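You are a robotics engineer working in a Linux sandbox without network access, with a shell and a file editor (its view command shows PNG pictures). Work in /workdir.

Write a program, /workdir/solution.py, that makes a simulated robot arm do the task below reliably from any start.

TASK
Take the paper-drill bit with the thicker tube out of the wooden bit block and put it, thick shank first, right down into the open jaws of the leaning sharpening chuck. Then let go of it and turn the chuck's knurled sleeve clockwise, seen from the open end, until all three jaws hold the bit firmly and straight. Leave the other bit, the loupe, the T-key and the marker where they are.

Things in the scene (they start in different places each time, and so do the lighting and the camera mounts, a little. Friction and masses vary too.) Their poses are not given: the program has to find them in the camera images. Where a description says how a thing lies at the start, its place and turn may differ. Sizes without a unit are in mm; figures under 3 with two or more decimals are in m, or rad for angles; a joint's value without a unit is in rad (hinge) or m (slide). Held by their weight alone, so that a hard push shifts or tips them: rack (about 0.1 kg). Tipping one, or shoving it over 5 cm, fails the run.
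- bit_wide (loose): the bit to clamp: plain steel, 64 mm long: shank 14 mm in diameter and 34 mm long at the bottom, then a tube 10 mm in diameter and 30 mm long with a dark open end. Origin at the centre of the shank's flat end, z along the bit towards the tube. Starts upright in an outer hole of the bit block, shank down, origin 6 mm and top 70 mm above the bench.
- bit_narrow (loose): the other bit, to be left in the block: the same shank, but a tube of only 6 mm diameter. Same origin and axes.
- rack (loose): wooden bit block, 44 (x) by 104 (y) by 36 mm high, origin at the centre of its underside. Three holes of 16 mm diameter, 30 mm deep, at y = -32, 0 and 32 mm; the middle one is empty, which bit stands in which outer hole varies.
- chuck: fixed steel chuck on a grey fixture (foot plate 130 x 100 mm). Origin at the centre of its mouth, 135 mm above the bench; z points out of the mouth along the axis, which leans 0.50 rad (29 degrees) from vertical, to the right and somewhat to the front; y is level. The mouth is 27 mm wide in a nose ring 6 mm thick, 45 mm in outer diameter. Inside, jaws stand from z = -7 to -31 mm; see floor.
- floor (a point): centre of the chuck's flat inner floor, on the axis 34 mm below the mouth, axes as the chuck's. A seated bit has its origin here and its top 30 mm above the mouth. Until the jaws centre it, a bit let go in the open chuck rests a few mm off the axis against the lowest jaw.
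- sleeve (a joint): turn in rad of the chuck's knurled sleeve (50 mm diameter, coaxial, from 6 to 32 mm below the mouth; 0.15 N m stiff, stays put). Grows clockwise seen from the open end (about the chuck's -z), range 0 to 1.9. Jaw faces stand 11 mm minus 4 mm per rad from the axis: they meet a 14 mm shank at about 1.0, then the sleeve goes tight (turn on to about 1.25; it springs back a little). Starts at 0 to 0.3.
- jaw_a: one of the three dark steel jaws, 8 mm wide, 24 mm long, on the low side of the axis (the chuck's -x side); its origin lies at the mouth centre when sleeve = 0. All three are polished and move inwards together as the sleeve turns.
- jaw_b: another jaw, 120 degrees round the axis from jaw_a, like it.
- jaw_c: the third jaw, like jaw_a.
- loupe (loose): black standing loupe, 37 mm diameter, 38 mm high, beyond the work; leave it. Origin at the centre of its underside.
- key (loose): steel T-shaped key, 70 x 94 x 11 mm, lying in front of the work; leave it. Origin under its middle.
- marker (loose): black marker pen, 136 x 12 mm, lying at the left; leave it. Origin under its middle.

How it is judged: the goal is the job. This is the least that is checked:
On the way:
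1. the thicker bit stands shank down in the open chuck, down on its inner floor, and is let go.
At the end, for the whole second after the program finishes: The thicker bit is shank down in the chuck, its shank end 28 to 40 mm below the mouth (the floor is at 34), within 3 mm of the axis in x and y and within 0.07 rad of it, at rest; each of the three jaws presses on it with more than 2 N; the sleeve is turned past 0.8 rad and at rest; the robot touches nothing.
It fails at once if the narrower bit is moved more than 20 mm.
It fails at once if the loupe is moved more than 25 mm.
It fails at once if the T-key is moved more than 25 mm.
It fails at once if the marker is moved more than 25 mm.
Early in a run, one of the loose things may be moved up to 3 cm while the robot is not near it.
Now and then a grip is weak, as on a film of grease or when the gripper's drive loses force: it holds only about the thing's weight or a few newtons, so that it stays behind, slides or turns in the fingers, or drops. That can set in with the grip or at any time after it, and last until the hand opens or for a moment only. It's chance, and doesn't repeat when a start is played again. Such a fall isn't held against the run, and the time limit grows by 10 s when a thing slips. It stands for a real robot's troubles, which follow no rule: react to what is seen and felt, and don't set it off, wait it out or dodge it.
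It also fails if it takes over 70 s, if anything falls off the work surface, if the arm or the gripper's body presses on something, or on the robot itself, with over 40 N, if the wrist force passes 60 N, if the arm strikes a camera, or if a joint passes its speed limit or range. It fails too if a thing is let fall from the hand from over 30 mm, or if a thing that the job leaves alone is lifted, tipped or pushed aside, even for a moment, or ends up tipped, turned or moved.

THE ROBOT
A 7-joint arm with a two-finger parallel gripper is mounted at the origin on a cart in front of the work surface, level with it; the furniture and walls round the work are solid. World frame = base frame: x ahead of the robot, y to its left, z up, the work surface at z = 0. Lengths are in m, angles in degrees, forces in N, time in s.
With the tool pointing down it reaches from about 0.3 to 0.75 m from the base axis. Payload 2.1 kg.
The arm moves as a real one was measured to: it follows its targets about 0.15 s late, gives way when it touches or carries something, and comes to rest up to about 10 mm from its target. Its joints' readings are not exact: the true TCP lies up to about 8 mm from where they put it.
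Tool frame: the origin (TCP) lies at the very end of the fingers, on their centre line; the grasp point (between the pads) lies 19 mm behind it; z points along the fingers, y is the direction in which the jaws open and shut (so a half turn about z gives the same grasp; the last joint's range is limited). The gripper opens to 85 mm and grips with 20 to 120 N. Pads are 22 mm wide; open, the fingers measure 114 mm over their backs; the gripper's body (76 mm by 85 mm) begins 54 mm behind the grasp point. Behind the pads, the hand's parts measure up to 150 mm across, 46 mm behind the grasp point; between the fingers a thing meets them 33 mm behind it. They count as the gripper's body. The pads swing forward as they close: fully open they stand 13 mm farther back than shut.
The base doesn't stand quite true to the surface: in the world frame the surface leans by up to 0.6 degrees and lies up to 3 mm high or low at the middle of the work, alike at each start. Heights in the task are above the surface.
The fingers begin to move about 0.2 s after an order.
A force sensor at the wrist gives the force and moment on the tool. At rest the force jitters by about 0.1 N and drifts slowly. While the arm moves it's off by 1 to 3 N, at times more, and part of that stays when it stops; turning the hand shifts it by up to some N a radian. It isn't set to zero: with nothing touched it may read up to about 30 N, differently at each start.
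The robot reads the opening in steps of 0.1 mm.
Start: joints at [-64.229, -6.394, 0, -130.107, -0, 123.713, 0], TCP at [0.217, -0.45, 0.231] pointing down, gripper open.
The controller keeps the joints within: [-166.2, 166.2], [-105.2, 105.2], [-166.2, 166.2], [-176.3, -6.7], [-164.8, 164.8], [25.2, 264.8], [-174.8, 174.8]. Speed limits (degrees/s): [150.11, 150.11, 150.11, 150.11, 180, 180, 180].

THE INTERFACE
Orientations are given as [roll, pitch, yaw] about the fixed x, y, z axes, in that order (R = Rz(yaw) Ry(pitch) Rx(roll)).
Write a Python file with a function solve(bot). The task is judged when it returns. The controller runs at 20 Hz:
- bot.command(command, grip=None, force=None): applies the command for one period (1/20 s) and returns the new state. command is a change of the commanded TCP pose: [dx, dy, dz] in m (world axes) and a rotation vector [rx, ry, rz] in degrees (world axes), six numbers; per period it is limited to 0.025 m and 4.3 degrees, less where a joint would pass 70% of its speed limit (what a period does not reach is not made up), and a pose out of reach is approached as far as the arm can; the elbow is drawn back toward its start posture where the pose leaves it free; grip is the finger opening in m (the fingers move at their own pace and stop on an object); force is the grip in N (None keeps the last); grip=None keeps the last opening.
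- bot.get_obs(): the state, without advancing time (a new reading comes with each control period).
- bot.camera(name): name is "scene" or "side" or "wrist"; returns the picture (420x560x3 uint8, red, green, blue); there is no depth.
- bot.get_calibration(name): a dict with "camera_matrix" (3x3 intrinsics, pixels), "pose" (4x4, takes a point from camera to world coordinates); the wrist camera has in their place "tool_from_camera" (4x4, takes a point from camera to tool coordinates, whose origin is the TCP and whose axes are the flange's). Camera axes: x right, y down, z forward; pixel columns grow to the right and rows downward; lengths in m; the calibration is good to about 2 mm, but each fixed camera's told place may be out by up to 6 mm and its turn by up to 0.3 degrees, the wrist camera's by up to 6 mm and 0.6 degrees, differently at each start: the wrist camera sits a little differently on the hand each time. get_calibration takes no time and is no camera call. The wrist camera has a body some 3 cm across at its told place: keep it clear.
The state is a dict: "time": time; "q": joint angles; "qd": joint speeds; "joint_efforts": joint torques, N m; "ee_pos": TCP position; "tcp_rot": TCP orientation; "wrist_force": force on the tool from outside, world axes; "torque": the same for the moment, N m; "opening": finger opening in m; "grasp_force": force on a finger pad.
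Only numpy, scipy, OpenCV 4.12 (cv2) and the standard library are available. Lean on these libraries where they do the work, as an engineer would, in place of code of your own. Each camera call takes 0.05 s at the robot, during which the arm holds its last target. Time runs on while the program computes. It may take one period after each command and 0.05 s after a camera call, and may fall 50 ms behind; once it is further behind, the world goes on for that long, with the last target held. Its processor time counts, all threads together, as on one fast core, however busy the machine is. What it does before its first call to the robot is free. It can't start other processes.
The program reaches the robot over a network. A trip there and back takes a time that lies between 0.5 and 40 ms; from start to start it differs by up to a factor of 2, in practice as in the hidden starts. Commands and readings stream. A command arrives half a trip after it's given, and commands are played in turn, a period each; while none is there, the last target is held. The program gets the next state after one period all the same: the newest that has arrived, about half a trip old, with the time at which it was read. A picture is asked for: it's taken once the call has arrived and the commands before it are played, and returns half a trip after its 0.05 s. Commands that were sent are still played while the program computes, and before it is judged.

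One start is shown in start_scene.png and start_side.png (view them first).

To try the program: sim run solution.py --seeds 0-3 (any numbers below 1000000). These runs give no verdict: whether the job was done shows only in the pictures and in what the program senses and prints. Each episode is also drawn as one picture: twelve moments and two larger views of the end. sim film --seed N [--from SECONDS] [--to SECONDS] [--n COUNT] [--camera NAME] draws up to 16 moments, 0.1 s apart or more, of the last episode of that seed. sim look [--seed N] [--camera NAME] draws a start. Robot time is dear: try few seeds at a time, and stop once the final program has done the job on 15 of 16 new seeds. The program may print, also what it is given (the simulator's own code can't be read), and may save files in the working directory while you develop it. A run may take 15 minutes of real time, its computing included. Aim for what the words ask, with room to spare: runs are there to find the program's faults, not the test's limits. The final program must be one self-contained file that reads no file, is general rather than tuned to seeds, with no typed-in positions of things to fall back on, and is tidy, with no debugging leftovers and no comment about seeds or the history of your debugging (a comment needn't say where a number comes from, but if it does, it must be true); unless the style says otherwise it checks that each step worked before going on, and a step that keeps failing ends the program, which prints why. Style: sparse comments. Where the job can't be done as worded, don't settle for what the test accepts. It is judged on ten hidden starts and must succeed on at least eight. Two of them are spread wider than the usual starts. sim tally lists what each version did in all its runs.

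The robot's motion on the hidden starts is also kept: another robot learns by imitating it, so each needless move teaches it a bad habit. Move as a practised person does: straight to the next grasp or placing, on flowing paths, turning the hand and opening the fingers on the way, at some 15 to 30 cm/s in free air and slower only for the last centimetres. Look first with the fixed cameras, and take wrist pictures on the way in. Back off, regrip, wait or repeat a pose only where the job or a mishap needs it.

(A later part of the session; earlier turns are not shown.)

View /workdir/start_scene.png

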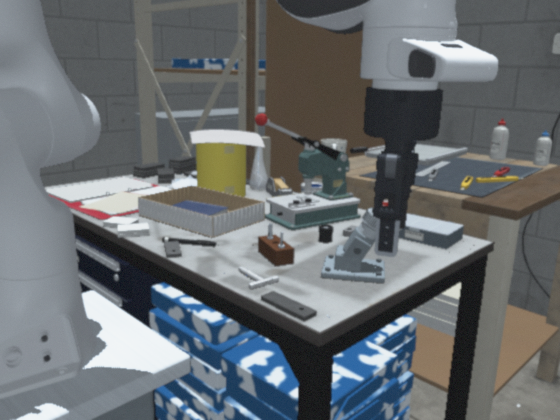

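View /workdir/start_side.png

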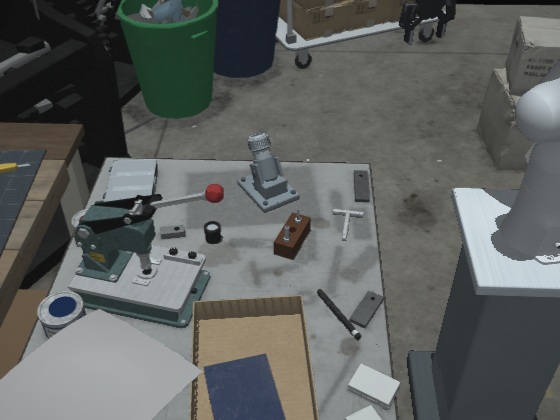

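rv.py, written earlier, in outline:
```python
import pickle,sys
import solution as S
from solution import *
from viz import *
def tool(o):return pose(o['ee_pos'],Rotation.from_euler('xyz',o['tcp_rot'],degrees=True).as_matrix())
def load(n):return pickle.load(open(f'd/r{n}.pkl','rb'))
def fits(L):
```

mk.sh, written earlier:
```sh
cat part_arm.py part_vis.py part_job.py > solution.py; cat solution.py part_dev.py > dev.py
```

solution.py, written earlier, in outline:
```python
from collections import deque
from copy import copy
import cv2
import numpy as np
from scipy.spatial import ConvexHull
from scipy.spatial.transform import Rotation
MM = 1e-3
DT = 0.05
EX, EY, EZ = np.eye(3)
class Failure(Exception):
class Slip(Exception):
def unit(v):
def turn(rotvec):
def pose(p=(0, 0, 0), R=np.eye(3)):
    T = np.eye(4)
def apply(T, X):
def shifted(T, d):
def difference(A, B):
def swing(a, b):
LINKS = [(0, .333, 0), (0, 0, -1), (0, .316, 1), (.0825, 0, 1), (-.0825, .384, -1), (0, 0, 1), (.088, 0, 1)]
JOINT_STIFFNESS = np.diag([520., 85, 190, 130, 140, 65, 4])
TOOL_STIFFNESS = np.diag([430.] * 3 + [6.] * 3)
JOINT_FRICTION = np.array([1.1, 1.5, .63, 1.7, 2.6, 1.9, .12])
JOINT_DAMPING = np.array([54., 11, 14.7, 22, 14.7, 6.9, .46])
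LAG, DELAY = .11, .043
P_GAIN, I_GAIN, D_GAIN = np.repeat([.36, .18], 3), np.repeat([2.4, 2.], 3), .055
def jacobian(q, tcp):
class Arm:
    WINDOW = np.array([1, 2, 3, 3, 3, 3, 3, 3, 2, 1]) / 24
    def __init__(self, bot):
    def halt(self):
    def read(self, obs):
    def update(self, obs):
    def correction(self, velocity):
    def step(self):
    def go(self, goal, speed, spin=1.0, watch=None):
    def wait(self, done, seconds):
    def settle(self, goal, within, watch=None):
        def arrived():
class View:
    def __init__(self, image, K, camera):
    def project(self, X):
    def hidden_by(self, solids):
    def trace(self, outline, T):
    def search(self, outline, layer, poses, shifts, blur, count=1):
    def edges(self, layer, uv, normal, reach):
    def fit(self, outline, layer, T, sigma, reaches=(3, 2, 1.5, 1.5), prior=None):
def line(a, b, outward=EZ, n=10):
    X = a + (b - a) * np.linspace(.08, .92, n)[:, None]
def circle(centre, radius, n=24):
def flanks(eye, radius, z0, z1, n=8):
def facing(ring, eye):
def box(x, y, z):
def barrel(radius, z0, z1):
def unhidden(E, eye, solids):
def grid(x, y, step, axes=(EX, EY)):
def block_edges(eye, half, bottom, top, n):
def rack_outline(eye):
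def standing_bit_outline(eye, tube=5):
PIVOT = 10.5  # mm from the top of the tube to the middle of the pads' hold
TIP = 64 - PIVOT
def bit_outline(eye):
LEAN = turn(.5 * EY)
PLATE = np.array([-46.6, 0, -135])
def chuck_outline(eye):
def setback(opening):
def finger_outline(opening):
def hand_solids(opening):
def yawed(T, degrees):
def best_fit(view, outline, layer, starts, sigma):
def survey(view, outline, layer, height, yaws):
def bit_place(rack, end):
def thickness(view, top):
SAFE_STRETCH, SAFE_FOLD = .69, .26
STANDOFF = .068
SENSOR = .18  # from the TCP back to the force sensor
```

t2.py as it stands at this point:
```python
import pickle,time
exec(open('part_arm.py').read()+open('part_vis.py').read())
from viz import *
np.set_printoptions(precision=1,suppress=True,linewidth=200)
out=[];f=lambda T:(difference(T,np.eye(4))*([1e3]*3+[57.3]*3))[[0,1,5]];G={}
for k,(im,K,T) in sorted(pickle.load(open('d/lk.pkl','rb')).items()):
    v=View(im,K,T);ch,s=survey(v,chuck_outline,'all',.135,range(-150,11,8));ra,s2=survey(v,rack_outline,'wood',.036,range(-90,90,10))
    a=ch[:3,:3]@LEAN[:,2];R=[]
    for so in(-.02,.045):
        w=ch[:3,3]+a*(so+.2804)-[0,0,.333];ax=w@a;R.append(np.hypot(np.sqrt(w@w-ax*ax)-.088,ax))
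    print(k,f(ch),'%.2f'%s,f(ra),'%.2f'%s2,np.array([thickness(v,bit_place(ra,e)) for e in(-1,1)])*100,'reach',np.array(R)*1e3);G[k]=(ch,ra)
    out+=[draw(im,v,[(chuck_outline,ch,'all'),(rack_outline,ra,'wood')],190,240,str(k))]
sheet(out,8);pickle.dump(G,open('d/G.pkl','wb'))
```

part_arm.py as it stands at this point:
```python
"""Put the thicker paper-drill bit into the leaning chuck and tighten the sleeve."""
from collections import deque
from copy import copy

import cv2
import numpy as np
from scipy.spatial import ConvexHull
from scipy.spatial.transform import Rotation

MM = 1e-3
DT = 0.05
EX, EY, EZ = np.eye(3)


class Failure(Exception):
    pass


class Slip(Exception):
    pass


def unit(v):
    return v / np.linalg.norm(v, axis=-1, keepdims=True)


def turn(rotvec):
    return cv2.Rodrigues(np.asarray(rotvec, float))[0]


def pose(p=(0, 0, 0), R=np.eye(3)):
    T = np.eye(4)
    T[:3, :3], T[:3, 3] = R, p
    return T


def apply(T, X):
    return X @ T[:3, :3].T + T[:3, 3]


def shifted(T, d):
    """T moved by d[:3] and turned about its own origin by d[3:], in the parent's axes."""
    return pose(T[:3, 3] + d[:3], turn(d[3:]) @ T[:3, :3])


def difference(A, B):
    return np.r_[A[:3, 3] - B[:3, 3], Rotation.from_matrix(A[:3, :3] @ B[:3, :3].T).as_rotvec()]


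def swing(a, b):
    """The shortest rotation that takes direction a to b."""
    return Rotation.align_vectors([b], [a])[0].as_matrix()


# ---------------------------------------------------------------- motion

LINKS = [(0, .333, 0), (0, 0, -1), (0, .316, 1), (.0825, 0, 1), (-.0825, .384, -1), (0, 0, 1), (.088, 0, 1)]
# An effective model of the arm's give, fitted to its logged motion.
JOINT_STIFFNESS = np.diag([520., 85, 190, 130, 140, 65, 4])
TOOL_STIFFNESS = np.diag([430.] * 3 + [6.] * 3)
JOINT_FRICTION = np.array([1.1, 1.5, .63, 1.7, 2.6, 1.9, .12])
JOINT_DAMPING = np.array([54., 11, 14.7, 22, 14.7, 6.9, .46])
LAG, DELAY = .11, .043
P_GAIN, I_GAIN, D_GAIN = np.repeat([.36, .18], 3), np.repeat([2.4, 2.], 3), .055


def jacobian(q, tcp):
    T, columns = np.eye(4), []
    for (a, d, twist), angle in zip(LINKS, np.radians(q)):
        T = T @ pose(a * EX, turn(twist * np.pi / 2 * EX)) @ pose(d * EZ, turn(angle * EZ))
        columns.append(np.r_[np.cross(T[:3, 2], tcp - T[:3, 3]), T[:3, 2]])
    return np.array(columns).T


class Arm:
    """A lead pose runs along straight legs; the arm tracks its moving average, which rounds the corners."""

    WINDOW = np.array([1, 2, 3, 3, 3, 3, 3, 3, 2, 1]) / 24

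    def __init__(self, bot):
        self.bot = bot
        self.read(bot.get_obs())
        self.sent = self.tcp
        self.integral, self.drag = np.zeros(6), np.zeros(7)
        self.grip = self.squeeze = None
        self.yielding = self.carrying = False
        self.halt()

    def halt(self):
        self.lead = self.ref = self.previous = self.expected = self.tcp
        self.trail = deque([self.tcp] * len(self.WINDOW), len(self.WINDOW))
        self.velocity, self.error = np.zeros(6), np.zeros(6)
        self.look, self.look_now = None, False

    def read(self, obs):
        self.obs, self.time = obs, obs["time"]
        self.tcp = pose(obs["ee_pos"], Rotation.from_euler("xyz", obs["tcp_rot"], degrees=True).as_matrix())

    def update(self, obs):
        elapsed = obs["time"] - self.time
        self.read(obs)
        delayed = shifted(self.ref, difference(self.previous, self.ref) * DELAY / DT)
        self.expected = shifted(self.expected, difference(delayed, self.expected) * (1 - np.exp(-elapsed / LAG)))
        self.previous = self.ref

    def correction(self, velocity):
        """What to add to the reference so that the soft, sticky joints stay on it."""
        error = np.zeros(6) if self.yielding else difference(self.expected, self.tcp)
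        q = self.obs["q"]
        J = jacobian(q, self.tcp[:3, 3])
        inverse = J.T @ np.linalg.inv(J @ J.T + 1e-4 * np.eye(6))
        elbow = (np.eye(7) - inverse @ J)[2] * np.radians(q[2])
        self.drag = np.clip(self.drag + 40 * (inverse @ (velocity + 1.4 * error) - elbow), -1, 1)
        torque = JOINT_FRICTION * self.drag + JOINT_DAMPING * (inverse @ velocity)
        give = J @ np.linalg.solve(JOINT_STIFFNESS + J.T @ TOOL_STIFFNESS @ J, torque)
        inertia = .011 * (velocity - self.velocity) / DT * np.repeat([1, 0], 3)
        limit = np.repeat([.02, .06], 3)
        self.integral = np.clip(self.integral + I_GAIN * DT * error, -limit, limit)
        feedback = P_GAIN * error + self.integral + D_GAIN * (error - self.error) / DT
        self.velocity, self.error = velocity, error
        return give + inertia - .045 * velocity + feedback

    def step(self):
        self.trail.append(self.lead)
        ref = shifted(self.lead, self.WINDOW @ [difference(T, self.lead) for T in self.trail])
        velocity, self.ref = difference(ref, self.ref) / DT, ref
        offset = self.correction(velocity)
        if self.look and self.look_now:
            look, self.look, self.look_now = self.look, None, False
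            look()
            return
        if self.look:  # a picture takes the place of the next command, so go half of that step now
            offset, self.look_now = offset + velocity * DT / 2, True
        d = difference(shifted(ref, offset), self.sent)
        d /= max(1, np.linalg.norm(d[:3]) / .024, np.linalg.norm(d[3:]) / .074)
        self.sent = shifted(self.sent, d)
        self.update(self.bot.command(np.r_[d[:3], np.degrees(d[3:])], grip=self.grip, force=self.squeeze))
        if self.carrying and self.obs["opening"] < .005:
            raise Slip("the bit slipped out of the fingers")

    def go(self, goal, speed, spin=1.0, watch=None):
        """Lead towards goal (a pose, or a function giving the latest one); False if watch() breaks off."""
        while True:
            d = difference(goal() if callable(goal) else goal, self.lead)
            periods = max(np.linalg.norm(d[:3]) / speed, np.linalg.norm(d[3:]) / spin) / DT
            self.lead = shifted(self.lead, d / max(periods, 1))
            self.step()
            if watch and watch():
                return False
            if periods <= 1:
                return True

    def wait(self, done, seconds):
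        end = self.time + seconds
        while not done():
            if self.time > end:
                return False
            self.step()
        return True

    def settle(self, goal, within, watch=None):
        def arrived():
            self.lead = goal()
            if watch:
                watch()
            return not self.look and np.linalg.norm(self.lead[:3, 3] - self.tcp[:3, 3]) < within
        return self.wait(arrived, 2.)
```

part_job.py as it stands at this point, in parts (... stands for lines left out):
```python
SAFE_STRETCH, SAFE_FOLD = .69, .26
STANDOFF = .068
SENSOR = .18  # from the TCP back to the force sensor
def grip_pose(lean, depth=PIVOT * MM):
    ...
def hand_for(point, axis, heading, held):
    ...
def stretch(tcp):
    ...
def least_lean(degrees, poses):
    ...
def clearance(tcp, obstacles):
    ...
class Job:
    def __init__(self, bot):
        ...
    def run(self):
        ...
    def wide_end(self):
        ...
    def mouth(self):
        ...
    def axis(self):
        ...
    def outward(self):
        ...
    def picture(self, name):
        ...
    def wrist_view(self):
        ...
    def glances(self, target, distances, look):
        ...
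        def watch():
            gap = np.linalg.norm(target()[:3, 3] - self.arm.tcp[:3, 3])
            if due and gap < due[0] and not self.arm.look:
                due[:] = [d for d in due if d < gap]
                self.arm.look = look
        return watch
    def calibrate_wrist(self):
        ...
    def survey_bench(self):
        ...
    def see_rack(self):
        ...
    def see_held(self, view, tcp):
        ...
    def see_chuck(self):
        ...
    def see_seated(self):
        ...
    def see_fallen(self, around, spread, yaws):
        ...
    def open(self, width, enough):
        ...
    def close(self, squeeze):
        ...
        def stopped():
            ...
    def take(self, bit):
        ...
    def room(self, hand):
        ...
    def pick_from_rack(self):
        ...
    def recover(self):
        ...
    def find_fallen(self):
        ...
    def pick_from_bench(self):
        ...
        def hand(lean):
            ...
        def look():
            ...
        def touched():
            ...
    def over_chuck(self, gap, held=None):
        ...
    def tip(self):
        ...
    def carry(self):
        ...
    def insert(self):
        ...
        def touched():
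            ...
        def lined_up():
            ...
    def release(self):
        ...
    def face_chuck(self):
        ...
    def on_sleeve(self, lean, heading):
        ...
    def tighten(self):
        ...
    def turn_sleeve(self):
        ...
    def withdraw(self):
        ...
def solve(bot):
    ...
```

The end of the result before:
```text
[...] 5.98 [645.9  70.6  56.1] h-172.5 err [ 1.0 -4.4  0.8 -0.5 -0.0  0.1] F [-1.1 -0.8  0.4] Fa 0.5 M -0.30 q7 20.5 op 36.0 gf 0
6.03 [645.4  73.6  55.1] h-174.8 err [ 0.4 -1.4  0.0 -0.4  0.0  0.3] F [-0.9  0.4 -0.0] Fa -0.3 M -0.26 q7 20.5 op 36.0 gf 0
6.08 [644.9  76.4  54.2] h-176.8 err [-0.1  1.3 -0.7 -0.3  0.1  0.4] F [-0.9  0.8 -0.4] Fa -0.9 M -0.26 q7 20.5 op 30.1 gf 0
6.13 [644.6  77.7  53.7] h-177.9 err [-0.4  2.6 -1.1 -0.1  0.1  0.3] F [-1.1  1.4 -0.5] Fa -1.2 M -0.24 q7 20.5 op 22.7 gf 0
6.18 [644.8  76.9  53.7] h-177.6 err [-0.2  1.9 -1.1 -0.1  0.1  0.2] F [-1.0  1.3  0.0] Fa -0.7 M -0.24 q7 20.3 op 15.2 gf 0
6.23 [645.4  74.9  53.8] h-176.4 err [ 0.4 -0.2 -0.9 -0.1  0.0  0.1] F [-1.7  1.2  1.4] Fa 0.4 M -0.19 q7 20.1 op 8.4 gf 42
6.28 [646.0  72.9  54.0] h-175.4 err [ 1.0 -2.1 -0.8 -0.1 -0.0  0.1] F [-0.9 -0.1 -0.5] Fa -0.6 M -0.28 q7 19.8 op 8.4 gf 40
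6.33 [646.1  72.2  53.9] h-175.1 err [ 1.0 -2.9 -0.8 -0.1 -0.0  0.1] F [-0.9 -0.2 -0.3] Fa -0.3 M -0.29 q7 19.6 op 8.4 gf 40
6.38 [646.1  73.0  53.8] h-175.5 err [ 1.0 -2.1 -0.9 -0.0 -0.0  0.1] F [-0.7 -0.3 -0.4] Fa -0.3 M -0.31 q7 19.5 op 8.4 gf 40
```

```bash
cd /workdir && cat > t8.py <<'E'
from rv import *
import time
cv2.setNumThreads(1)
ids=sys.argv[1:] or '229248 122111 385752 635072 806819 081488 656712 889388 111579 098301 488408'.split()
for n in ids:
    L=load(n);O=L['obs'];t=np.array([o[0]['time'] for o in O]);e=np.array([difference(tool(o[0]),o[3])[:3]*1e3 for o in O])
    s=''
    for i in np.where(np.diff(t)>.06)[0]:
        v=np.linalg.norm(O[i][0]['ee_pos']-O[i-1][0]['ee_pos'])/.05
        s+=' %.1f:%.0fms/v%.0f/e%.0f'%(t[i],(t[i+1]-t[i])*1e3,v*100,abs(e[i+1:i+9]).max())
    print(n,'pic lat %.0f'%((L['pics'][2][3]['time']-L['pics'][2][2]['time'])*1e3),s)
L=load('889388')
F=[F for F in L['fits'] if F[1]=='rack_outline' and F[0]>1][0]
im=L['pics'][F[0]][1]
def tm(n,f):
    t=time.process_time();r=f();print(n,'%.1f'%((time.process_time()-t)*1e3));return r
for _ in range(2):
    v=tm('view',lambda:View(im,F[3],F[4]))
    tm('hid',lambda:v.hidden_by([apply(np.eye(4),X) for X in hand_solids(.036)]))
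    tm('search',lambda:v.search(rack_outline, "wood", yawed(F[7], range(-18, 19, 6)),grid((-.044, .044), (-.044, .044), .004), 3))
    tm('fit',lambda:v.fit(rack_outline, "wood", F[6], (20, 20, 8, .5, .5, 10), (6, 4, 2, 1.5)))
    tm('thick',lambda:[thickness(v,bit_place(F[7],e)) for e in (-1,1)])
    tm('fitbit',lambda:v.fit(standing_bit_outline, "all", bit_place(F[7],1),(1, 1, .3, .7, .7, 1)))
    ch=L['job']['chuck']
    tm('fitch',lambda:v.fit(chuck_outline, "all", ch,(1, 1, .3, .7, .7, 1)))
    tm('sch',lambda:v.search(chuck_outline, "all", [ch],grid((-.018, .018), (-.018, .018), .0015, v.camera[:3, :2].T), 2))
E
python3 t8.py
```

```bash
cd /workdir && cat mock.py tune.py arm2.py | head -220
```

```text
229248 pic lat 50  3.0:100ms/v29/e10 3.5:100ms/v13/e6 3.9:100ms/v13/e6 4.1:108ms/v10/e5 7.4:100ms/v24/e9 7.7:100ms/v20/e5 8.0:108ms/v7/e5 8.6:183ms/v10/e8 10.8:167ms/v0/e2 11.3:150ms/v1/e5
122111 pic lat 50  3.2:100ms/v28/e12 3.8:108ms/v14/e10 4.2:100ms/v11/e8 4.4:100ms/v12/e8 7.7:108ms/v22/e16 8.0:100ms/v17/e16 8.1:100ms/v51/e16 8.9:108ms/v5/e3 11.8:100ms/v2/e7
385752 pic lat 50  3.5:100ms/v26/e10 4.1:100ms/v13/e7 4.5:100ms/v14/e7 4.7:108ms/v8/e5 8.0:100ms/v21/e10 8.3:100ms/v23/e9 8.8:100ms/v6/e5 9.2:108ms/v7/e6 10.7:175ms/v0/e0 11.2:150ms/v0/e4
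635072 pic lat 50  3.1:167ms/v27/e13 3.7:108ms/v13/e5 4.0:100ms/v14/e4 4.3:100ms/v10/e4
806819 pic lat 50  3.3:100ms/v27/e6 3.9:108ms/v13/e2 4.2:100ms/v14/e2 4.5:100ms/v9/e1 9.0:600ms/v6/e4
081488 pic lat 50  3.5:100ms/v27/e12 4.0:108ms/v13/e7 4.4:100ms/v13/e6 4.7:100ms/v10/e5 8.2:108ms/v24/e10 8.5:100ms/v21/e8 9.2:108ms/v8/e5 9.4:100ms/v6/e5
656712 pic lat 50  3.0:100ms/v26/e6 3.5:100ms/v13/e2 3.9:108ms/v14/e2 4.2:100ms/v7/e1
889388 pic lat 100  3.8:208ms/v27/e14 4.5:108ms/v19/e8 4.8:158ms/v13/e10 5.1:183ms/v10/e10 8.1:108ms/v4/e3 8.2:100ms/v2/e3 8.6:100ms/v6/e3 12.1:108ms/v24/e5 12.4:100ms/v19/e6 13.2:108ms/v10/e4 13.5:100ms/v5/e4
111579 pic lat 58  2.8:108ms/v28/e11 3.4:100ms/v14/e6 3.7:100ms/v13/e6 4.0:100ms/v11/e6 7.4:108ms/v24/e10 7.6:100ms/v17/e6 8.1:100ms/v2/e5 8.5:100ms/v9/e4
098301 pic lat 50  2.7:100ms/v26/e6 3.2:167ms/v15/e6 3.7:158ms/v15/e4 3.9:108ms/v9/e4
488408 pic lat 58  3.5:167ms/v27/e11 4.2:100ms/v15/e4 4.5:100ms/v15/e4 4.8:100ms/v7/e4 7.6:108ms/v8/e3 7.7:100ms/v2/e3 8.1:100ms/v7/e2 11.2:100ms/v24/e3 11.6:108ms/v22/e6 12.3:100ms/v9/e4 12.7:100ms/v5/e4 16.4:183ms/v3/e2 17.1:108ms/v6/e3
view 7.7
hid 0.6
search 13.4
fit 6.6
thick 2.9
fitbit 8.9
fitch 16.4
sch 13.9
view 6.9
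hid 0.4
search 12.3
fit 6.0
thick 3.3
fitbit 8.8
fitch 14.6
sch 18.8
```

```text
import pickle,numpy as np,arm as A,dyn
from scipy.spatial.transform import Rotation as Rot
import part_arm as S
class Mock:
    def __init__(s,f,fs=1,dl=0):
        p,k=pickle.load(open(f,'rb'));s.m=A.unpack(p[None]);s.m['f']=s.m['f']*fs;s.k=k;s.q=np.radians(A.Q0)[None];s.v=s.q*0;s.qt=A.Q0.copy();s.p,s.R=A.tcp(A.Q0);s.t=0;s.T=[0];s.Q=[s.q[0]];s.dl=s.m['delay'][0]-.025+dl
    def get_obs(s):
        q=np.degrees(s.q[0]);p,R=A.tcp(q);return dict(time=s.t,q=q,ee_pos=p,tcp_rot=Rot.from_matrix(R).as_euler('xyz',degrees=True))
    def command(s,c,grip=None,force=None):
        s.p=s.p+c[:3];s.R=Rot.from_rotvec(c[3:],degrees=True).as_matrix()@s.R;s.qt=A.ik(s.qt,s.p,s.R,s.k);s.T.append(s.t+.05);s.Q.append(np.radians(s.qt))
        q=np.degrees(s.q[0]);J=dyn.jac(q,A.tcp(q)[0]);M=A.mass(q);Q=np.array(s.Q[-6:])
        for i in range(5):
            qt=np.array([np.interp(s.t-s.dl,s.T[-6:],Q[:,j]) for j in range(7)]);s.q,s.v=A.step(s.m,s.q,s.v,qt[None],J,M,.01);s.t+=.01
        return s.get_obs()
def trial(f,fs,dl,b,m,az,show=False):
    a=S.Arm(Mock(f,fs,dl));R=a.tcp[:3,:3];log=[];up=a.update
    def u(o):up(o);log.append(a.tcp)
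    a.update=u;b=np.array(b);G=lambda z:S.pose([*b,z],R)
    a.go(G(.19),.28);a.go(G(.10),.15);a.go(G(.05),.07);a.wait(lambda:False,.5);i0=len(log)-1;a.wait(lambda:False,.5)
    a.go(G(.088),.05);a.go(G(.19),.2)
    ax=np.array([np.sin(.5)*np.cos(az),np.sin(.5)*np.sin(az),np.cos(.5)]);R2=S.swing(S.EZ,ax)@R;m=np.r_[m,.135];H=lambda s:S.pose(m+ax*s,R2)
    i1=len(log);a.go(H(.11),.25);i2=len(log);a.go(H(.06),.08);a.go(H(.01),.04);a.wait(lambda:False,.7)
    P=np.array([T[:3,3]+T[:3,2]*.044 for T in log])
    e=[(p[:2]-b)*1e3 for p in P[i0:i1+6] if p[2]<.038]
    g=[np.cross(p-m,ax)*1e3 for p in P[i2:] if (p-m)@ax<.005]
    if show:print(np.array(e).T,np.array(g).T,sep='\n')
    return np.linalg.norm(e,axis=1).max(),np.linalg.norm(g,axis=1).max()
CASES=[('d/arm.046_4.pkl',1,0,(.54,.17),(.5,-.075),-.77),('d/arm.046_1.5.pkl',1.25,.02,(.48,.08),(.6,-.13),-1.2),('d/arm.046_4.pkl',.75,.02,(.6,.12),(.52,-.11),-1.55)]
def ev(p):
    S.KP,S.KI,S.FF,S.VS,S.LAM,S.TAU,S.DEL=p;return np.array([trial(*c) for c in CASES])
if __name__=='__main__':
    import itertools,multiprocessing as mp
    ps=[(0,0,0,.02,0,.13,.03),(.7,3,0,.02,0,.13,.03)]+[(kp,ki,ff,vs,lam,.13,.03) for kp in(.5,1.) for ki in (2,4) for ff in(.7,1) for vs in(.03,.1,-.03) for lam in(0,2)]
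    for p,r in zip(ps,mp.Pool(4).map(ev,ps)):print(p,r.T.ravel(),'%.2f'%r.mean())
import sys,pickle,numpy as np,multiprocessing as mp
import solution as S
from mock import Mock
G=pickle.load(open('d/G.pkl','rb'))
def trial(f,fs,dl,k,show=False):
    bot=Mock(f,fs,dl);a=S.Arm(bot);j=S.Job.__new__(S.Job);j.arm=a;j.chuck,ra=G[k];j.heading=np.arctan2(j.mouth[1],j.mouth[0])+.35;held=j.held=S.grip_pose(np.radians(22 if k in(0,8) else 16))
    log=[];err=[];up=a.update
    def u(o):up(o);log.append(a.tcp);err.append(S.difference(a.tcp,a.expected)[:3])
    a.update=u
    def look():a.update(bot.command(np.zeros(6)))
    b=S.bit_place(ra,1)[:3,3];back=lambda d:S.hand_for(b-.0105*S.EZ,S.EZ,j.heading,held)@S.pose(-d*S.EZ)
    w=j.glances(lambda:back(0),(.2,.12,.055),look)
    a.go(back(.14),.27,watch=w);a.go(back(.04),.15,watch=w);a.go(back(0),.06,watch=w);i0=len(log);a.wait(lambda:False,.55);i1=len(log);a.wait(lambda:False,.3)
    a.go(S.pose(.038*S.EZ)@a.lead,.06);a.go(a.lead@S.pose(-.08*S.EZ),.2);i2=len(log)
    w=j.glances(lambda:j.over_chuck(0),(.09,.04),look)
    a.go(j.over_chuck(.065),.22,watch=w);i3=len(log);a.go(j.over_chuck(.01),.06,watch=w);a.go(j.over_chuck(-.027),.045,watch=w);a.go(j.over_chuck(-.034),.025);a.wait(lambda:False,.5);a.halt();a.wait(lambda:False,.3);i4=len(log)
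    a.go(j.on_sleeve(np.radians(10 if k in(0,8) else 0),j.heading),.06,.5);a.wait(lambda:False,.8)
    P=np.array([S.apply(T@held,-.0535*S.EZ) for T in log]);n=np.linalg.norm
    e=[n(p[:2]-b[:2]) for p in P[i1:i2+8] if p[2]<.038];g=[n(np.cross(p-j.mouth,j.axis)) for p in P[i3:i4] if (p-j.mouth)@j.axis<0]
    E=n(err,axis=1)
    return np.array([max(e)*.8,max(g)*1.4,E[i1-3:i1+2].max()*.7,E[i4:].max()*.35,np.sqrt((E**2).mean())*.4])*1e3
CASES=[('d/armB.pkl',1,0,1),('d/arm656712.pkl',1,0,6),('d/arm111579.pkl',1,.01,8),('d/arm098301.pkl',1,0,9),('d/arm081488.pkl',.85,.01,5)]
def ev(p):
    S.KP,S.KI,S.FF,S.VS,S.LAM,S.TAU,S.DEL,S.KD,S.KA,S.KV,S.KL,S.KR,S.KIR=p;return np.array([trial(*c) for c in CASES])
if __name__=='__main__':
    np.set_printoptions(precision=3,linewidth=200,suppress=True)
    mu=np.array([.33,2.2,.94,.02,1.3,.125,.047,.048,.009,.9,.06,.33,2.2]);sg=np.array([.1,.5,.12,.015,.7,.015,.012,.02,.003,.12,.02,.2,.8]);lo=[-1,0,0,.005,0,.02,0,-1,-1,0,0,-1,.3];rng=np.random.default_rng(1);print(ev(mu));pool=mp.Pool(4)
    for g in range(11):
        X=np.maximum(mu+sg*rng.normal(size=(32,13)),lo);X[0]=mu;R=np.array(pool.map(ev,X));c=np.sqrt((R**2).mean((1,2)));i=np.argsort(c)[:8]
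        print(mu,R[0].mean(0),c[0],c.min(),flush=True);sg=.6*sg+.4*np.sqrt(((X[i]-mu)**2).mean(0));mu=X[i].mean(0)
    print(mu,sg,ev(mu))
from arm import *
import multiprocessing as mp
def segs():
    L,_,c=pickle.load(open('d/ex.pkl','rb'));S=[(L,None)]
    for n in sys.argv[3:]:
        R=pickle.load(open(f'd/r{n}.pkl','rb'));L=[(s[:3,3],s[:3,:3],o) for o,s,*_ in R['obs']];m={a:t for a,t,_ in R['marks']};S.append((L,(m['release']-.35,m['release']+.6,[t for a,t,_ in R['marks'] if a=='close'][-1])))
    out=[];dt=.01
    for L,cut in S:
        if cut:L=[l for l in L if l[2]['time']<cut[2]]
        t=np.array([l[2]['time'] for l in L]);Q=np.array([l[2]['q'] for l in L]);q=Q0;QT=[]
        for i,(p,R,o) in enumerate(L):
            q=ik(q,p,R,.046);J=jac(q,p);q=q+.05*(np.eye(7)-np.linalg.pinv(J)@J)@(Q[min(i+3,len(Q)-1)]-q);QT.append(q)
        QT=np.radians(QT);ts=np.arange(t[0]-.1,t[-1]+dt,dt);w=np.ones(len(t))
        if cut:w[(t>cut[0])&(t<cut[1])]=0
        out.append((t,Q,np.array([jac(q,tcp(q)[0]) for q in Q]),[mass(q) for q in Q],np.maximum.accumulate(np.ravel(np.c_[t-.05,t-1e-6])),np.stack([np.vstack([QT[:1],QT[:-1]]),QT],1).reshape(-1,7),ts,w))
    return out
SG=segs();dt=.01
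def one(a):
    k,P=a;t,Q,Js,Ms,tk,qk,ts,wt=SG[k];ix=np.clip(np.searchsorted(t,ts),0,len(t)-1)
    m=unpack(P);q=np.tile(np.radians(Q[0]),(len(P),1));v=q*0;out=[]
    T=np.stack([np.interp(ts[None]-m['delay'][:,None]+.025,tk,qk[:,j]) for j in range(7)],2)
    for n,i in enumerate(ix):out.append(q);q,v=step(m,q,v,T[:,n],Js[i],Ms[i],dt)
    out=np.array(out);x=(t-ts[0])/dt;i=x.astype(int).clip(0,len(ts)-2);w=(x-i)[:,None,None];d=out[i]*(1-w)+out[i+1]*w-np.radians(Q)[:,None]
    return np.einsum('nij,nbj->bni',Js,d)*([1e3]*3+[250]*3)*wt[:,None]
pool=mp.Pool(4)
def sim(P,show=False):
    E=pool.map(one,[(k,P) for k in range(len(SG))])
    if show:print([e[0].std(0) for e in E])
    return np.hstack([e.reshape(len(P),-1) for e in E]+[(P-P0)*float(sys.argv[2])])
def jf(p):
    r=sim(np.vstack([p,p+np.eye(len(p))*.02]));return (r[1:]-r[0]).T/.02
p=pickle.load(open('d/arm.046_4.pkl','rb'))[0];sim(p[None],1)
r=least_squares(lambda p:sim(p[None])[0],p,jf,max_nfev=25);sim(r.x[None],1)
for k,v in unpack(r.x[None]).items():print(k,np.round(v,4).tolist())
pickle.dump((r.x,.046),open('d/%s.pkl'%sys.argv[1],'wb'))
```

```bash
cd /workdir && cat > t9.py <<'E'
from rv import *
import matplotlib;matplotlib.use('Agg');import matplotlib.pyplot as P
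ids=sys.argv[1:]
fig,ax=P.subplots(len(ids),1,figsize=(18,2.6*len(ids)),squeeze=False)
for a,n in zip(ax[:,0],ids):
    L=load(n);O=L['obs'];t=np.array([o[0]['time'] for o in O]);e=np.array([difference(tool(o[0]),o[3])[:3]*1e3 for o in O]);u=np.array([difference(o[1],o[2])[:3]*1e3 for o in O])
    for k,c in enumerate('rgb'):a.plot(t,e[:,k],c)
    a.plot(t,u[:,1],'g:')
    for m in L['marks']:a.axvline(m[1],c='k',lw=.5);a.text(m[1],10,m[0])
    for p in L['pics']:a.axvline(p[2]['time'],c='m',lw=.5)
    a.set_ylim(-14,14);a.set_xlim(0,20);a.grid();a.set_ylabel(n)
P.tight_layout();P.savefig('m1.png',dpi=90)
E
python3 t9.py 889388 488408 635072 806819 656712 098301
```

View /workdir/m1.png

```text
Traceback (most recent call last):
  File "/workdir/t9.py", line 2, in <module>
    import matplotlib;matplotlib.use('Agg');import matplotlib.pyplot as P
    ^^^^^^^^^^^^^^^^^
ModuleNotFoundError: No module named 'matplotlib'
```

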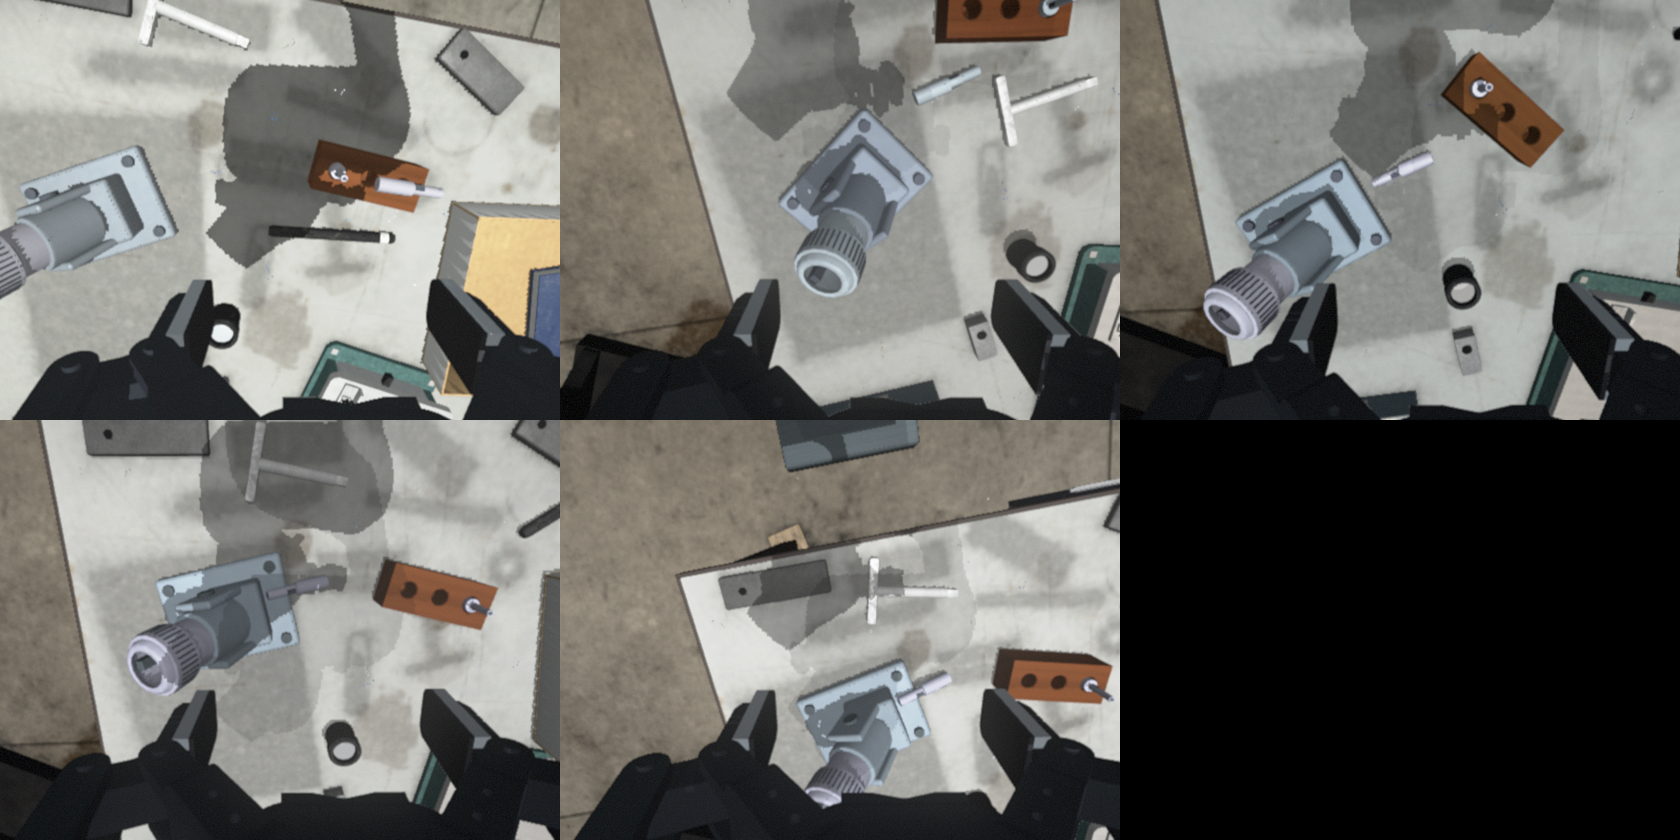

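```bash
cd /workdir && cat > t9.py <<'E'
from rv import *
out=[]
for n in sys.argv[1:]:
    L=load(n);O=L['obs'];t=np.array([o[0]['time'] for o in O]);e=np.array([difference(tool(o[0]),o[3])[:3]*1e3 for o in O]);u=np.array([difference(o[1],o[2])[:3]*1e3 for o in O])
    im=np.full((220,1700,3),255,np.uint8);X=lambda t:t*85;Y=lambda y:110-y*8
    for y in range(-12,13,4):cv2.line(im,(0,Y(y)),(1700,Y(y)),(225,225,225) if y else (0,0,0))
    pl=lambda y,c:cv2.polylines(im,[np.int32(np.c_[X(t),Y(y)]*16)],False,c,1,cv2.LINE_AA,4)
    pl(u[:,1],(190,220,190))
    for k,c in enumerate([(0,0,255),(0,140,0),(255,0,0)]):pl(e[:,k],c)
    for m in L['marks']:cv2.line(im,(int(X(m[1])),0),(int(X(m[1])),220),(0,0,0));cv2.putText(im,m[0][:6],(int(X(m[1])),12),0,.4,(0,0,0))
    for p in L['pics']:cv2.line(im,(int(X(p[2]['time'])),180),(int(X(p[2]['time'])),220),(255,0,255))
    cv2.putText(im,n,(5,210),0,.5,(0,0,0));out.append(im)
sheet(out,1)
E
python3 t9.py 889388 488408 635072 806819 656712 098301
```

View /workdir/m1.png

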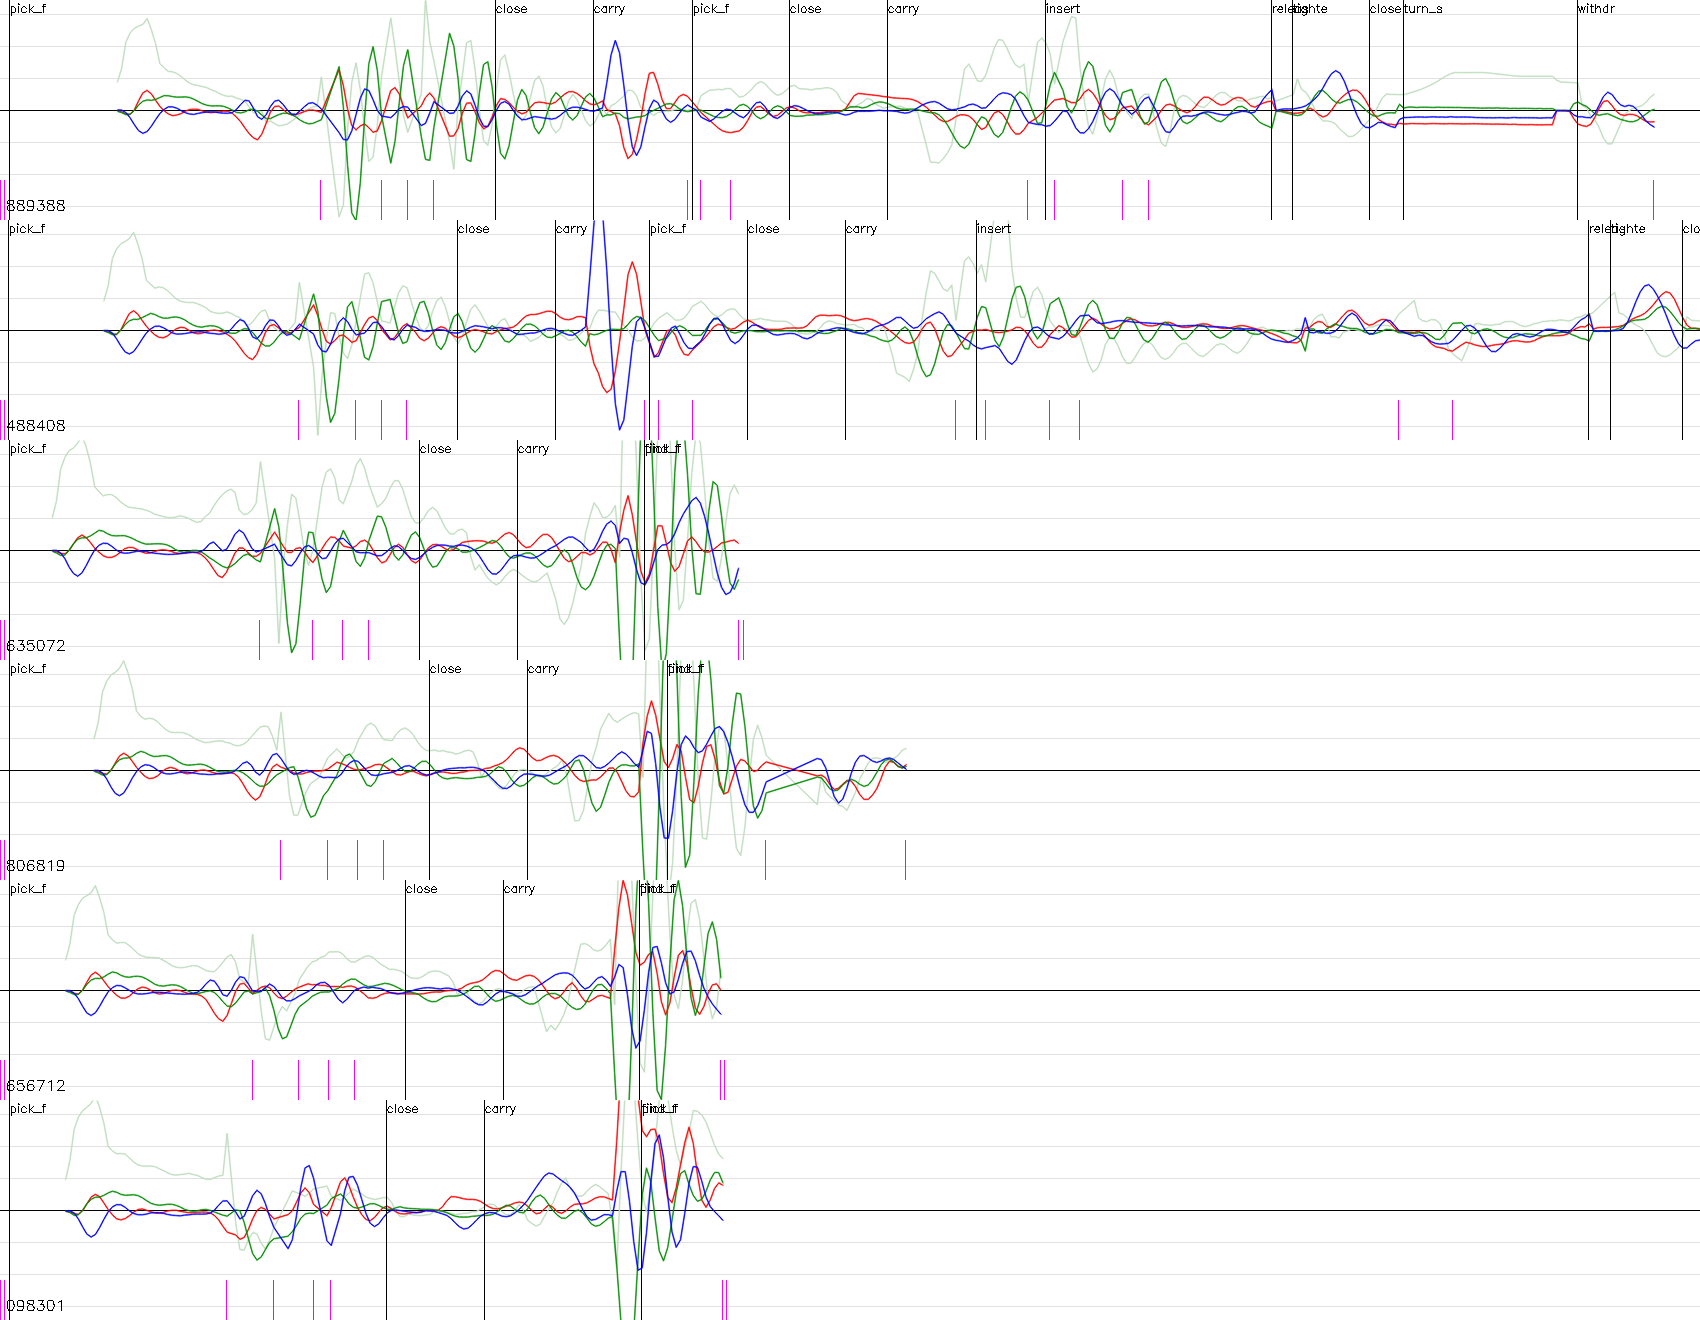

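```bash
cd /workdir && cp part_arm.py part_arm.bak && cp part_job.py part_job.bak && cp part_vis.py part_vis.bak && python3 - <<'E'
s=open('part_arm.py').read()
s=s.replace('''        self.look, self.look_now = None, False

    def read''','''        self.look, self.look_age = None, 0

    def read''')
a=s.index('        if self.look and self.look_now:');b=s.index('    def go(self')
s=s[:a]+'''        # A look is a generator: it takes its picture in place of one command, then works a little each period.
        self.look_age = self.look_age + 1 if self.look else 0
        if self.look_age == 1:
            offset += velocity * DT / 2
        if self.look_age != 2:
            self.send(shifted(ref, offset))
        if self.look_age > 1 and next(self.look, "finished"):
            self.look, self.look_age = None, 0
        if self.carrying and self.obs["opening"] < .005:
            raise Slip("the bit slipped out of the fingers")

    def send(self, target):
        d = difference(target, self.sent)
        d /= max(1, np.linalg.norm(d[:3]) / .024, np.linalg.norm(d[3:]) / .074)
        self.sent = shifted(self.sent, d)
        self.update(self.bot.command(np.r_[d[:3], np.degrees(d[3:])], grip=self.grip, force=self.squeeze))

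    def see(self, look):
        self.look, self.look_age = look, 0
        while self.look:
            self.step()

'''+s[b:]
s=s.replace("MM = 1e-3\n","cv2.setNumThreads(1)\n\nMM = 1e-3\n")
open('part_arm.py','w').write(s)
s=open('part_job.py').read()
s=s.replace("self.arm.look = look\n","self.arm.look = look()\n")
open('part_job.py','w').write(s)
E
sh mk.sh; ls d/arm*; cat > tune2.py <<'E'
import sys,pickle,numpy as np,multiprocessing as mp
import solution as S
from mock import Mock
G=pickle.load(open('d/G.pkl','rb'))
def trial(f,fs,dl,k,stall=0,show=False):
    bot=Mock(f,fs,dl);a=S.Arm(bot);j=S.Job.__new__(S.Job);j.arm=a;j.chuck,ra=G[k];j.heading=j.outward;held=j.held=S.grip_pose(np.radians(22 if k in(0,8) else 16))
    log=[];err=[];up=a.update;st=[stall]
    def u(o):up(o);log.append(a.tcp);err.append(S.difference(a.tcp,a.expected)[:3])
    a.update=u
    def look():
        a.update(bot.command(np.zeros(6)))
        for _ in range(st[0]):bot.command(np.zeros(6))
        st[0]=0
        yield
    b=S.bit_place(ra,1)[:3,3];back=lambda d:S.hand_for(b-.0105*S.EZ,S.EZ,j.heading,held)@S.pose(-d*S.EZ)
    w=j.glances(lambda:back(0),(.2,.125,.075,.042),look)
    a.go(back(.145),.27,watch=w);a.go(back(.035),.14,watch=w);a.go(back(0),.06,watch=w);i0=len(log);a.wait(lambda:False,.55);i1=len(log);a.wait(lambda:False,.3)
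    a.go(S.pose(.04*S.EZ)@a.lead,.06);a.go(a.lead@S.pose(-.08*S.EZ),.2);i2=len(log)
    w=j.glances(lambda:j.over_chuck(0),(.11,.06,.04,.02),look)
    a.go(j.over_chuck(.068),.23,watch=w);i3=len(log);a.go(j.over_chuck(.008),.065,watch=w);a.wait(lambda:False,.15);a.go(j.over_chuck(-.026),.05,watch=w);a.go(j.over_chuck(-.034),.025);a.wait(lambda:False,.5);a.halt();a.wait(lambda:False,.3);i4=len(log)
    a.go(j.on_sleeve(np.radians(10 if k in(0,8) else 0),j.heading),.06,.5);a.wait(lambda:False,.8)
    P=np.array([S.apply(T@held,-.0535*S.EZ) for T in log]);n=np.linalg.norm
    e=[n(p[:2]-b[:2]) for p in P[i1:i2+8] if p[2]<.038];g=[n(np.cross(p-j.mouth,j.axis)) for p in P[i3:i4] if (p-j.mouth)@j.axis<0]
    E=n(err,axis=1)
    if show:print(np.array(err)[i0-35:i1,1]*1e3)
    return np.array([max(e),max(g),E[i1-3:i1+2].max(),E[i4:].max(),np.sqrt((E**2).mean())])*1e3
CASES=[('d/armB.pkl',1,0,1),('d/arm656712.pkl',1,0,6),('d/arm111579.pkl',1,.01,8),('d/arm098301.pkl',1,0,9),('d/arm081488.pkl',.85,.01,5),('d/arm889388.pkl',1,0,7,2)]
def ev(p):
    S.P_GAIN,S.I_GAIN,S.D_GAIN=np.repeat([p[0],.18],3),np.repeat([p[1],2.],3),p[2];return np.array([trial(*c) for c in CASES])
if __name__=='__main__':
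    np.set_printoptions(precision=1,linewidth=200,suppress=True)
    trial(*CASES[-1],show=True)
    X=[(.36,2.4,.055)]+[(p,i,d) for p in(.15,.25,.36) for i in (1.5,2.4) for d in(0,.02,.035)]
    for x,r in zip(X,mp.Pool(4).map(ev,X)):print(x,np.round(r[:-1].mean(0),2).tolist(),r[-1])
E
export OMP_NUM_THREADS=1 OPENBLAS_NUM_THREADS=1; sed -i 's/^import part_arm as S/import solution as S/' mock.py; time python3 arm2.py arm889388 3 889388 | tail -12; time python3 tune2.py
```

```text
d/arm.043_4.pkl
d/arm.046_1.5.pkl
d/arm.046_4.pkl
d/arm.05_4.pkl
d/arm.pkl
d/arm081488.pkl
d/arm098301.pkl
d/arm111579.pkl
d/arm656712.pkl
d/armB.pkl
d/armC.pkl
[array([1.25, 0.8 , 0.88, 0.77, 0.81, 0.35]), array([1.61, 1.4 , 1.56, 1.07, 0.8 , 0.68])]
[array([1.38, 0.75, 0.82, 0.93, 0.87, 0.44]), array([1.09, 1.13, 1.26, 0.98, 0.8 , 0.53])]
Kq [[391.0567, 64.8244, 389.7897, 147.5199, 122.1677, 64.9474, 4.5085]]
D [[31.8486, 7.8693, 26.6946, 23.5952, 13.3593, 7.0766, 0.4951]]
f [[0.8506, 1.3733, 1.0605, 2.7517, 3.1455, 2.2544, 0.1492]]
arm [[1.4566, 0.2093, 0.8604, 0.8843, 0.0665, 0.1231, 0.0204]]
Kx [[508.9231, 508.9231, 508.9231, 7.1889, 7.1889, 7.1889]]
Dx [[12.7663, 12.7663, 12.7663, 0.9141, 0.9141, 0.9141]]
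v0 [[0.0016]]
delay [0.0844]
fv [[0.104, 0.0781, 0.1113, 0.1018, 0.1014, 0.1145, 0.047]]
[ -1.5  -1.6  -1.6  -1.4  -1.3  -1.2  -1.2  -1.1   4.6   0.3  -5.5 -11.  -12.1  -7.8  -1.1   4.1   4.9   1.8  -2.5  -5.   -5.   -2.2   1.8   4.5   4.8   2.7  -0.3  -2.5  -3.2  -1.9   0.7   2.8   3.5
   3.    1.2  -0.8  -1.9  -1.7  -0.3   1.3   2.3   2.3   1.1  -0.5  -1.8  -1.9  -1. ]
(0.36, 2.4, 0.055) [1.2, 0.93, 0.99, 3.35, 2.0] [1.7 0.9 2.2 2.3 2.5]
(0.15, 1.5, 0) [1.58, 1.18, 1.18, 4.92, 2.55] [1.6 0.9 0.9 3.7 2.6]
(0.15, 1.5, 0.02) [1.47, 1.1, 1.06, 4.27, 2.36] [1.5 0.9 0.9 3.2 2.5]
(0.15, 1.5, 0.035) [1.41, 1.07, 1.07, 3.89, 2.28] [1.6 0.9 0.9 2.8 2.5]
(0.15, 2.4, 0) [1.54, 1.29, 1.22, 5.43, 2.66] [1.6 1.5 0.9 4.3 2.7]
(0.15, 2.4, 0.02) [1.43, 1.19, 1.08, 4.58, 2.36] [1.5 1.4 0.8 3.7 2.5]
(0.15, 2.4, 0.035) [1.38, 1.03, 1.1, 4.16, 2.22] [1.5 1.1 0.9 3.1 2.4]
(0.25, 1.5, 0) [1.49, 1.18, 1.1, 4.67, 2.48] [1.6 0.9 1.  3.6 2.6]
(0.25, 1.5, 0.02) [1.39, 1.1, 0.95, 4.12, 2.3] [1.5 0.9 0.9 3.1 2.4]
(0.25, 1.5, 0.035) [1.34, 1.03, 0.95, 3.72, 2.2] [1.5 0.9 0.9 2.8 2.4]
(0.25, 2.4, 0) [1.48, 1.31, 1.24, 5.13, 2.59] [1.6 1.6 1.1 4.3 2.7]
(0.25, 2.4, 0.02) [1.37, 1.17, 1.04, 4.33, 2.3] [1.5 1.3 0.9 3.4 2.5]
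(0.25, 2.4, 0.035) [1.33, 0.99, 1.04, 3.94, 2.16] [1.5 1.1 0.9 3.1 2.4]
(0.36, 1.5, 0) [1.41, 1.23, 1.11, 4.4, 2.44] [1.6 1.  1.2 3.5 2.6]
(0.36, 1.5, 0.02) [1.33, 1.1, 0.9, 3.97, 2.25] [1.5 0.9 0.9 3.  2.4]
(0.36, 1.5, 0.035) [1.29, 1.02, 0.87, 3.57, 2.14] [1.5 0.9 1.1 2.7 2.4]
(0.36, 2.4, 0) [1.43, 1.33, 1.35, 5.03, 2.6] [1.7 1.5 1.4 3.7 2.7]
(0.36, 2.4, 0.02) [1.32, 1.13, 1.07, 4.13, 2.27] [1.5 1.3 0.9 3.1 2.5]
(0.36, 2.4, 0.035) [1.29, 1.04, 1.02, 3.84, 2.12] [1.5 1.2 1.  2.9 2.4]

real	0m13.264s
user	0m22.246s
sys	0m0.263s

real	1m23.747s
user	4m18.670s
sys	0m0.236s
```

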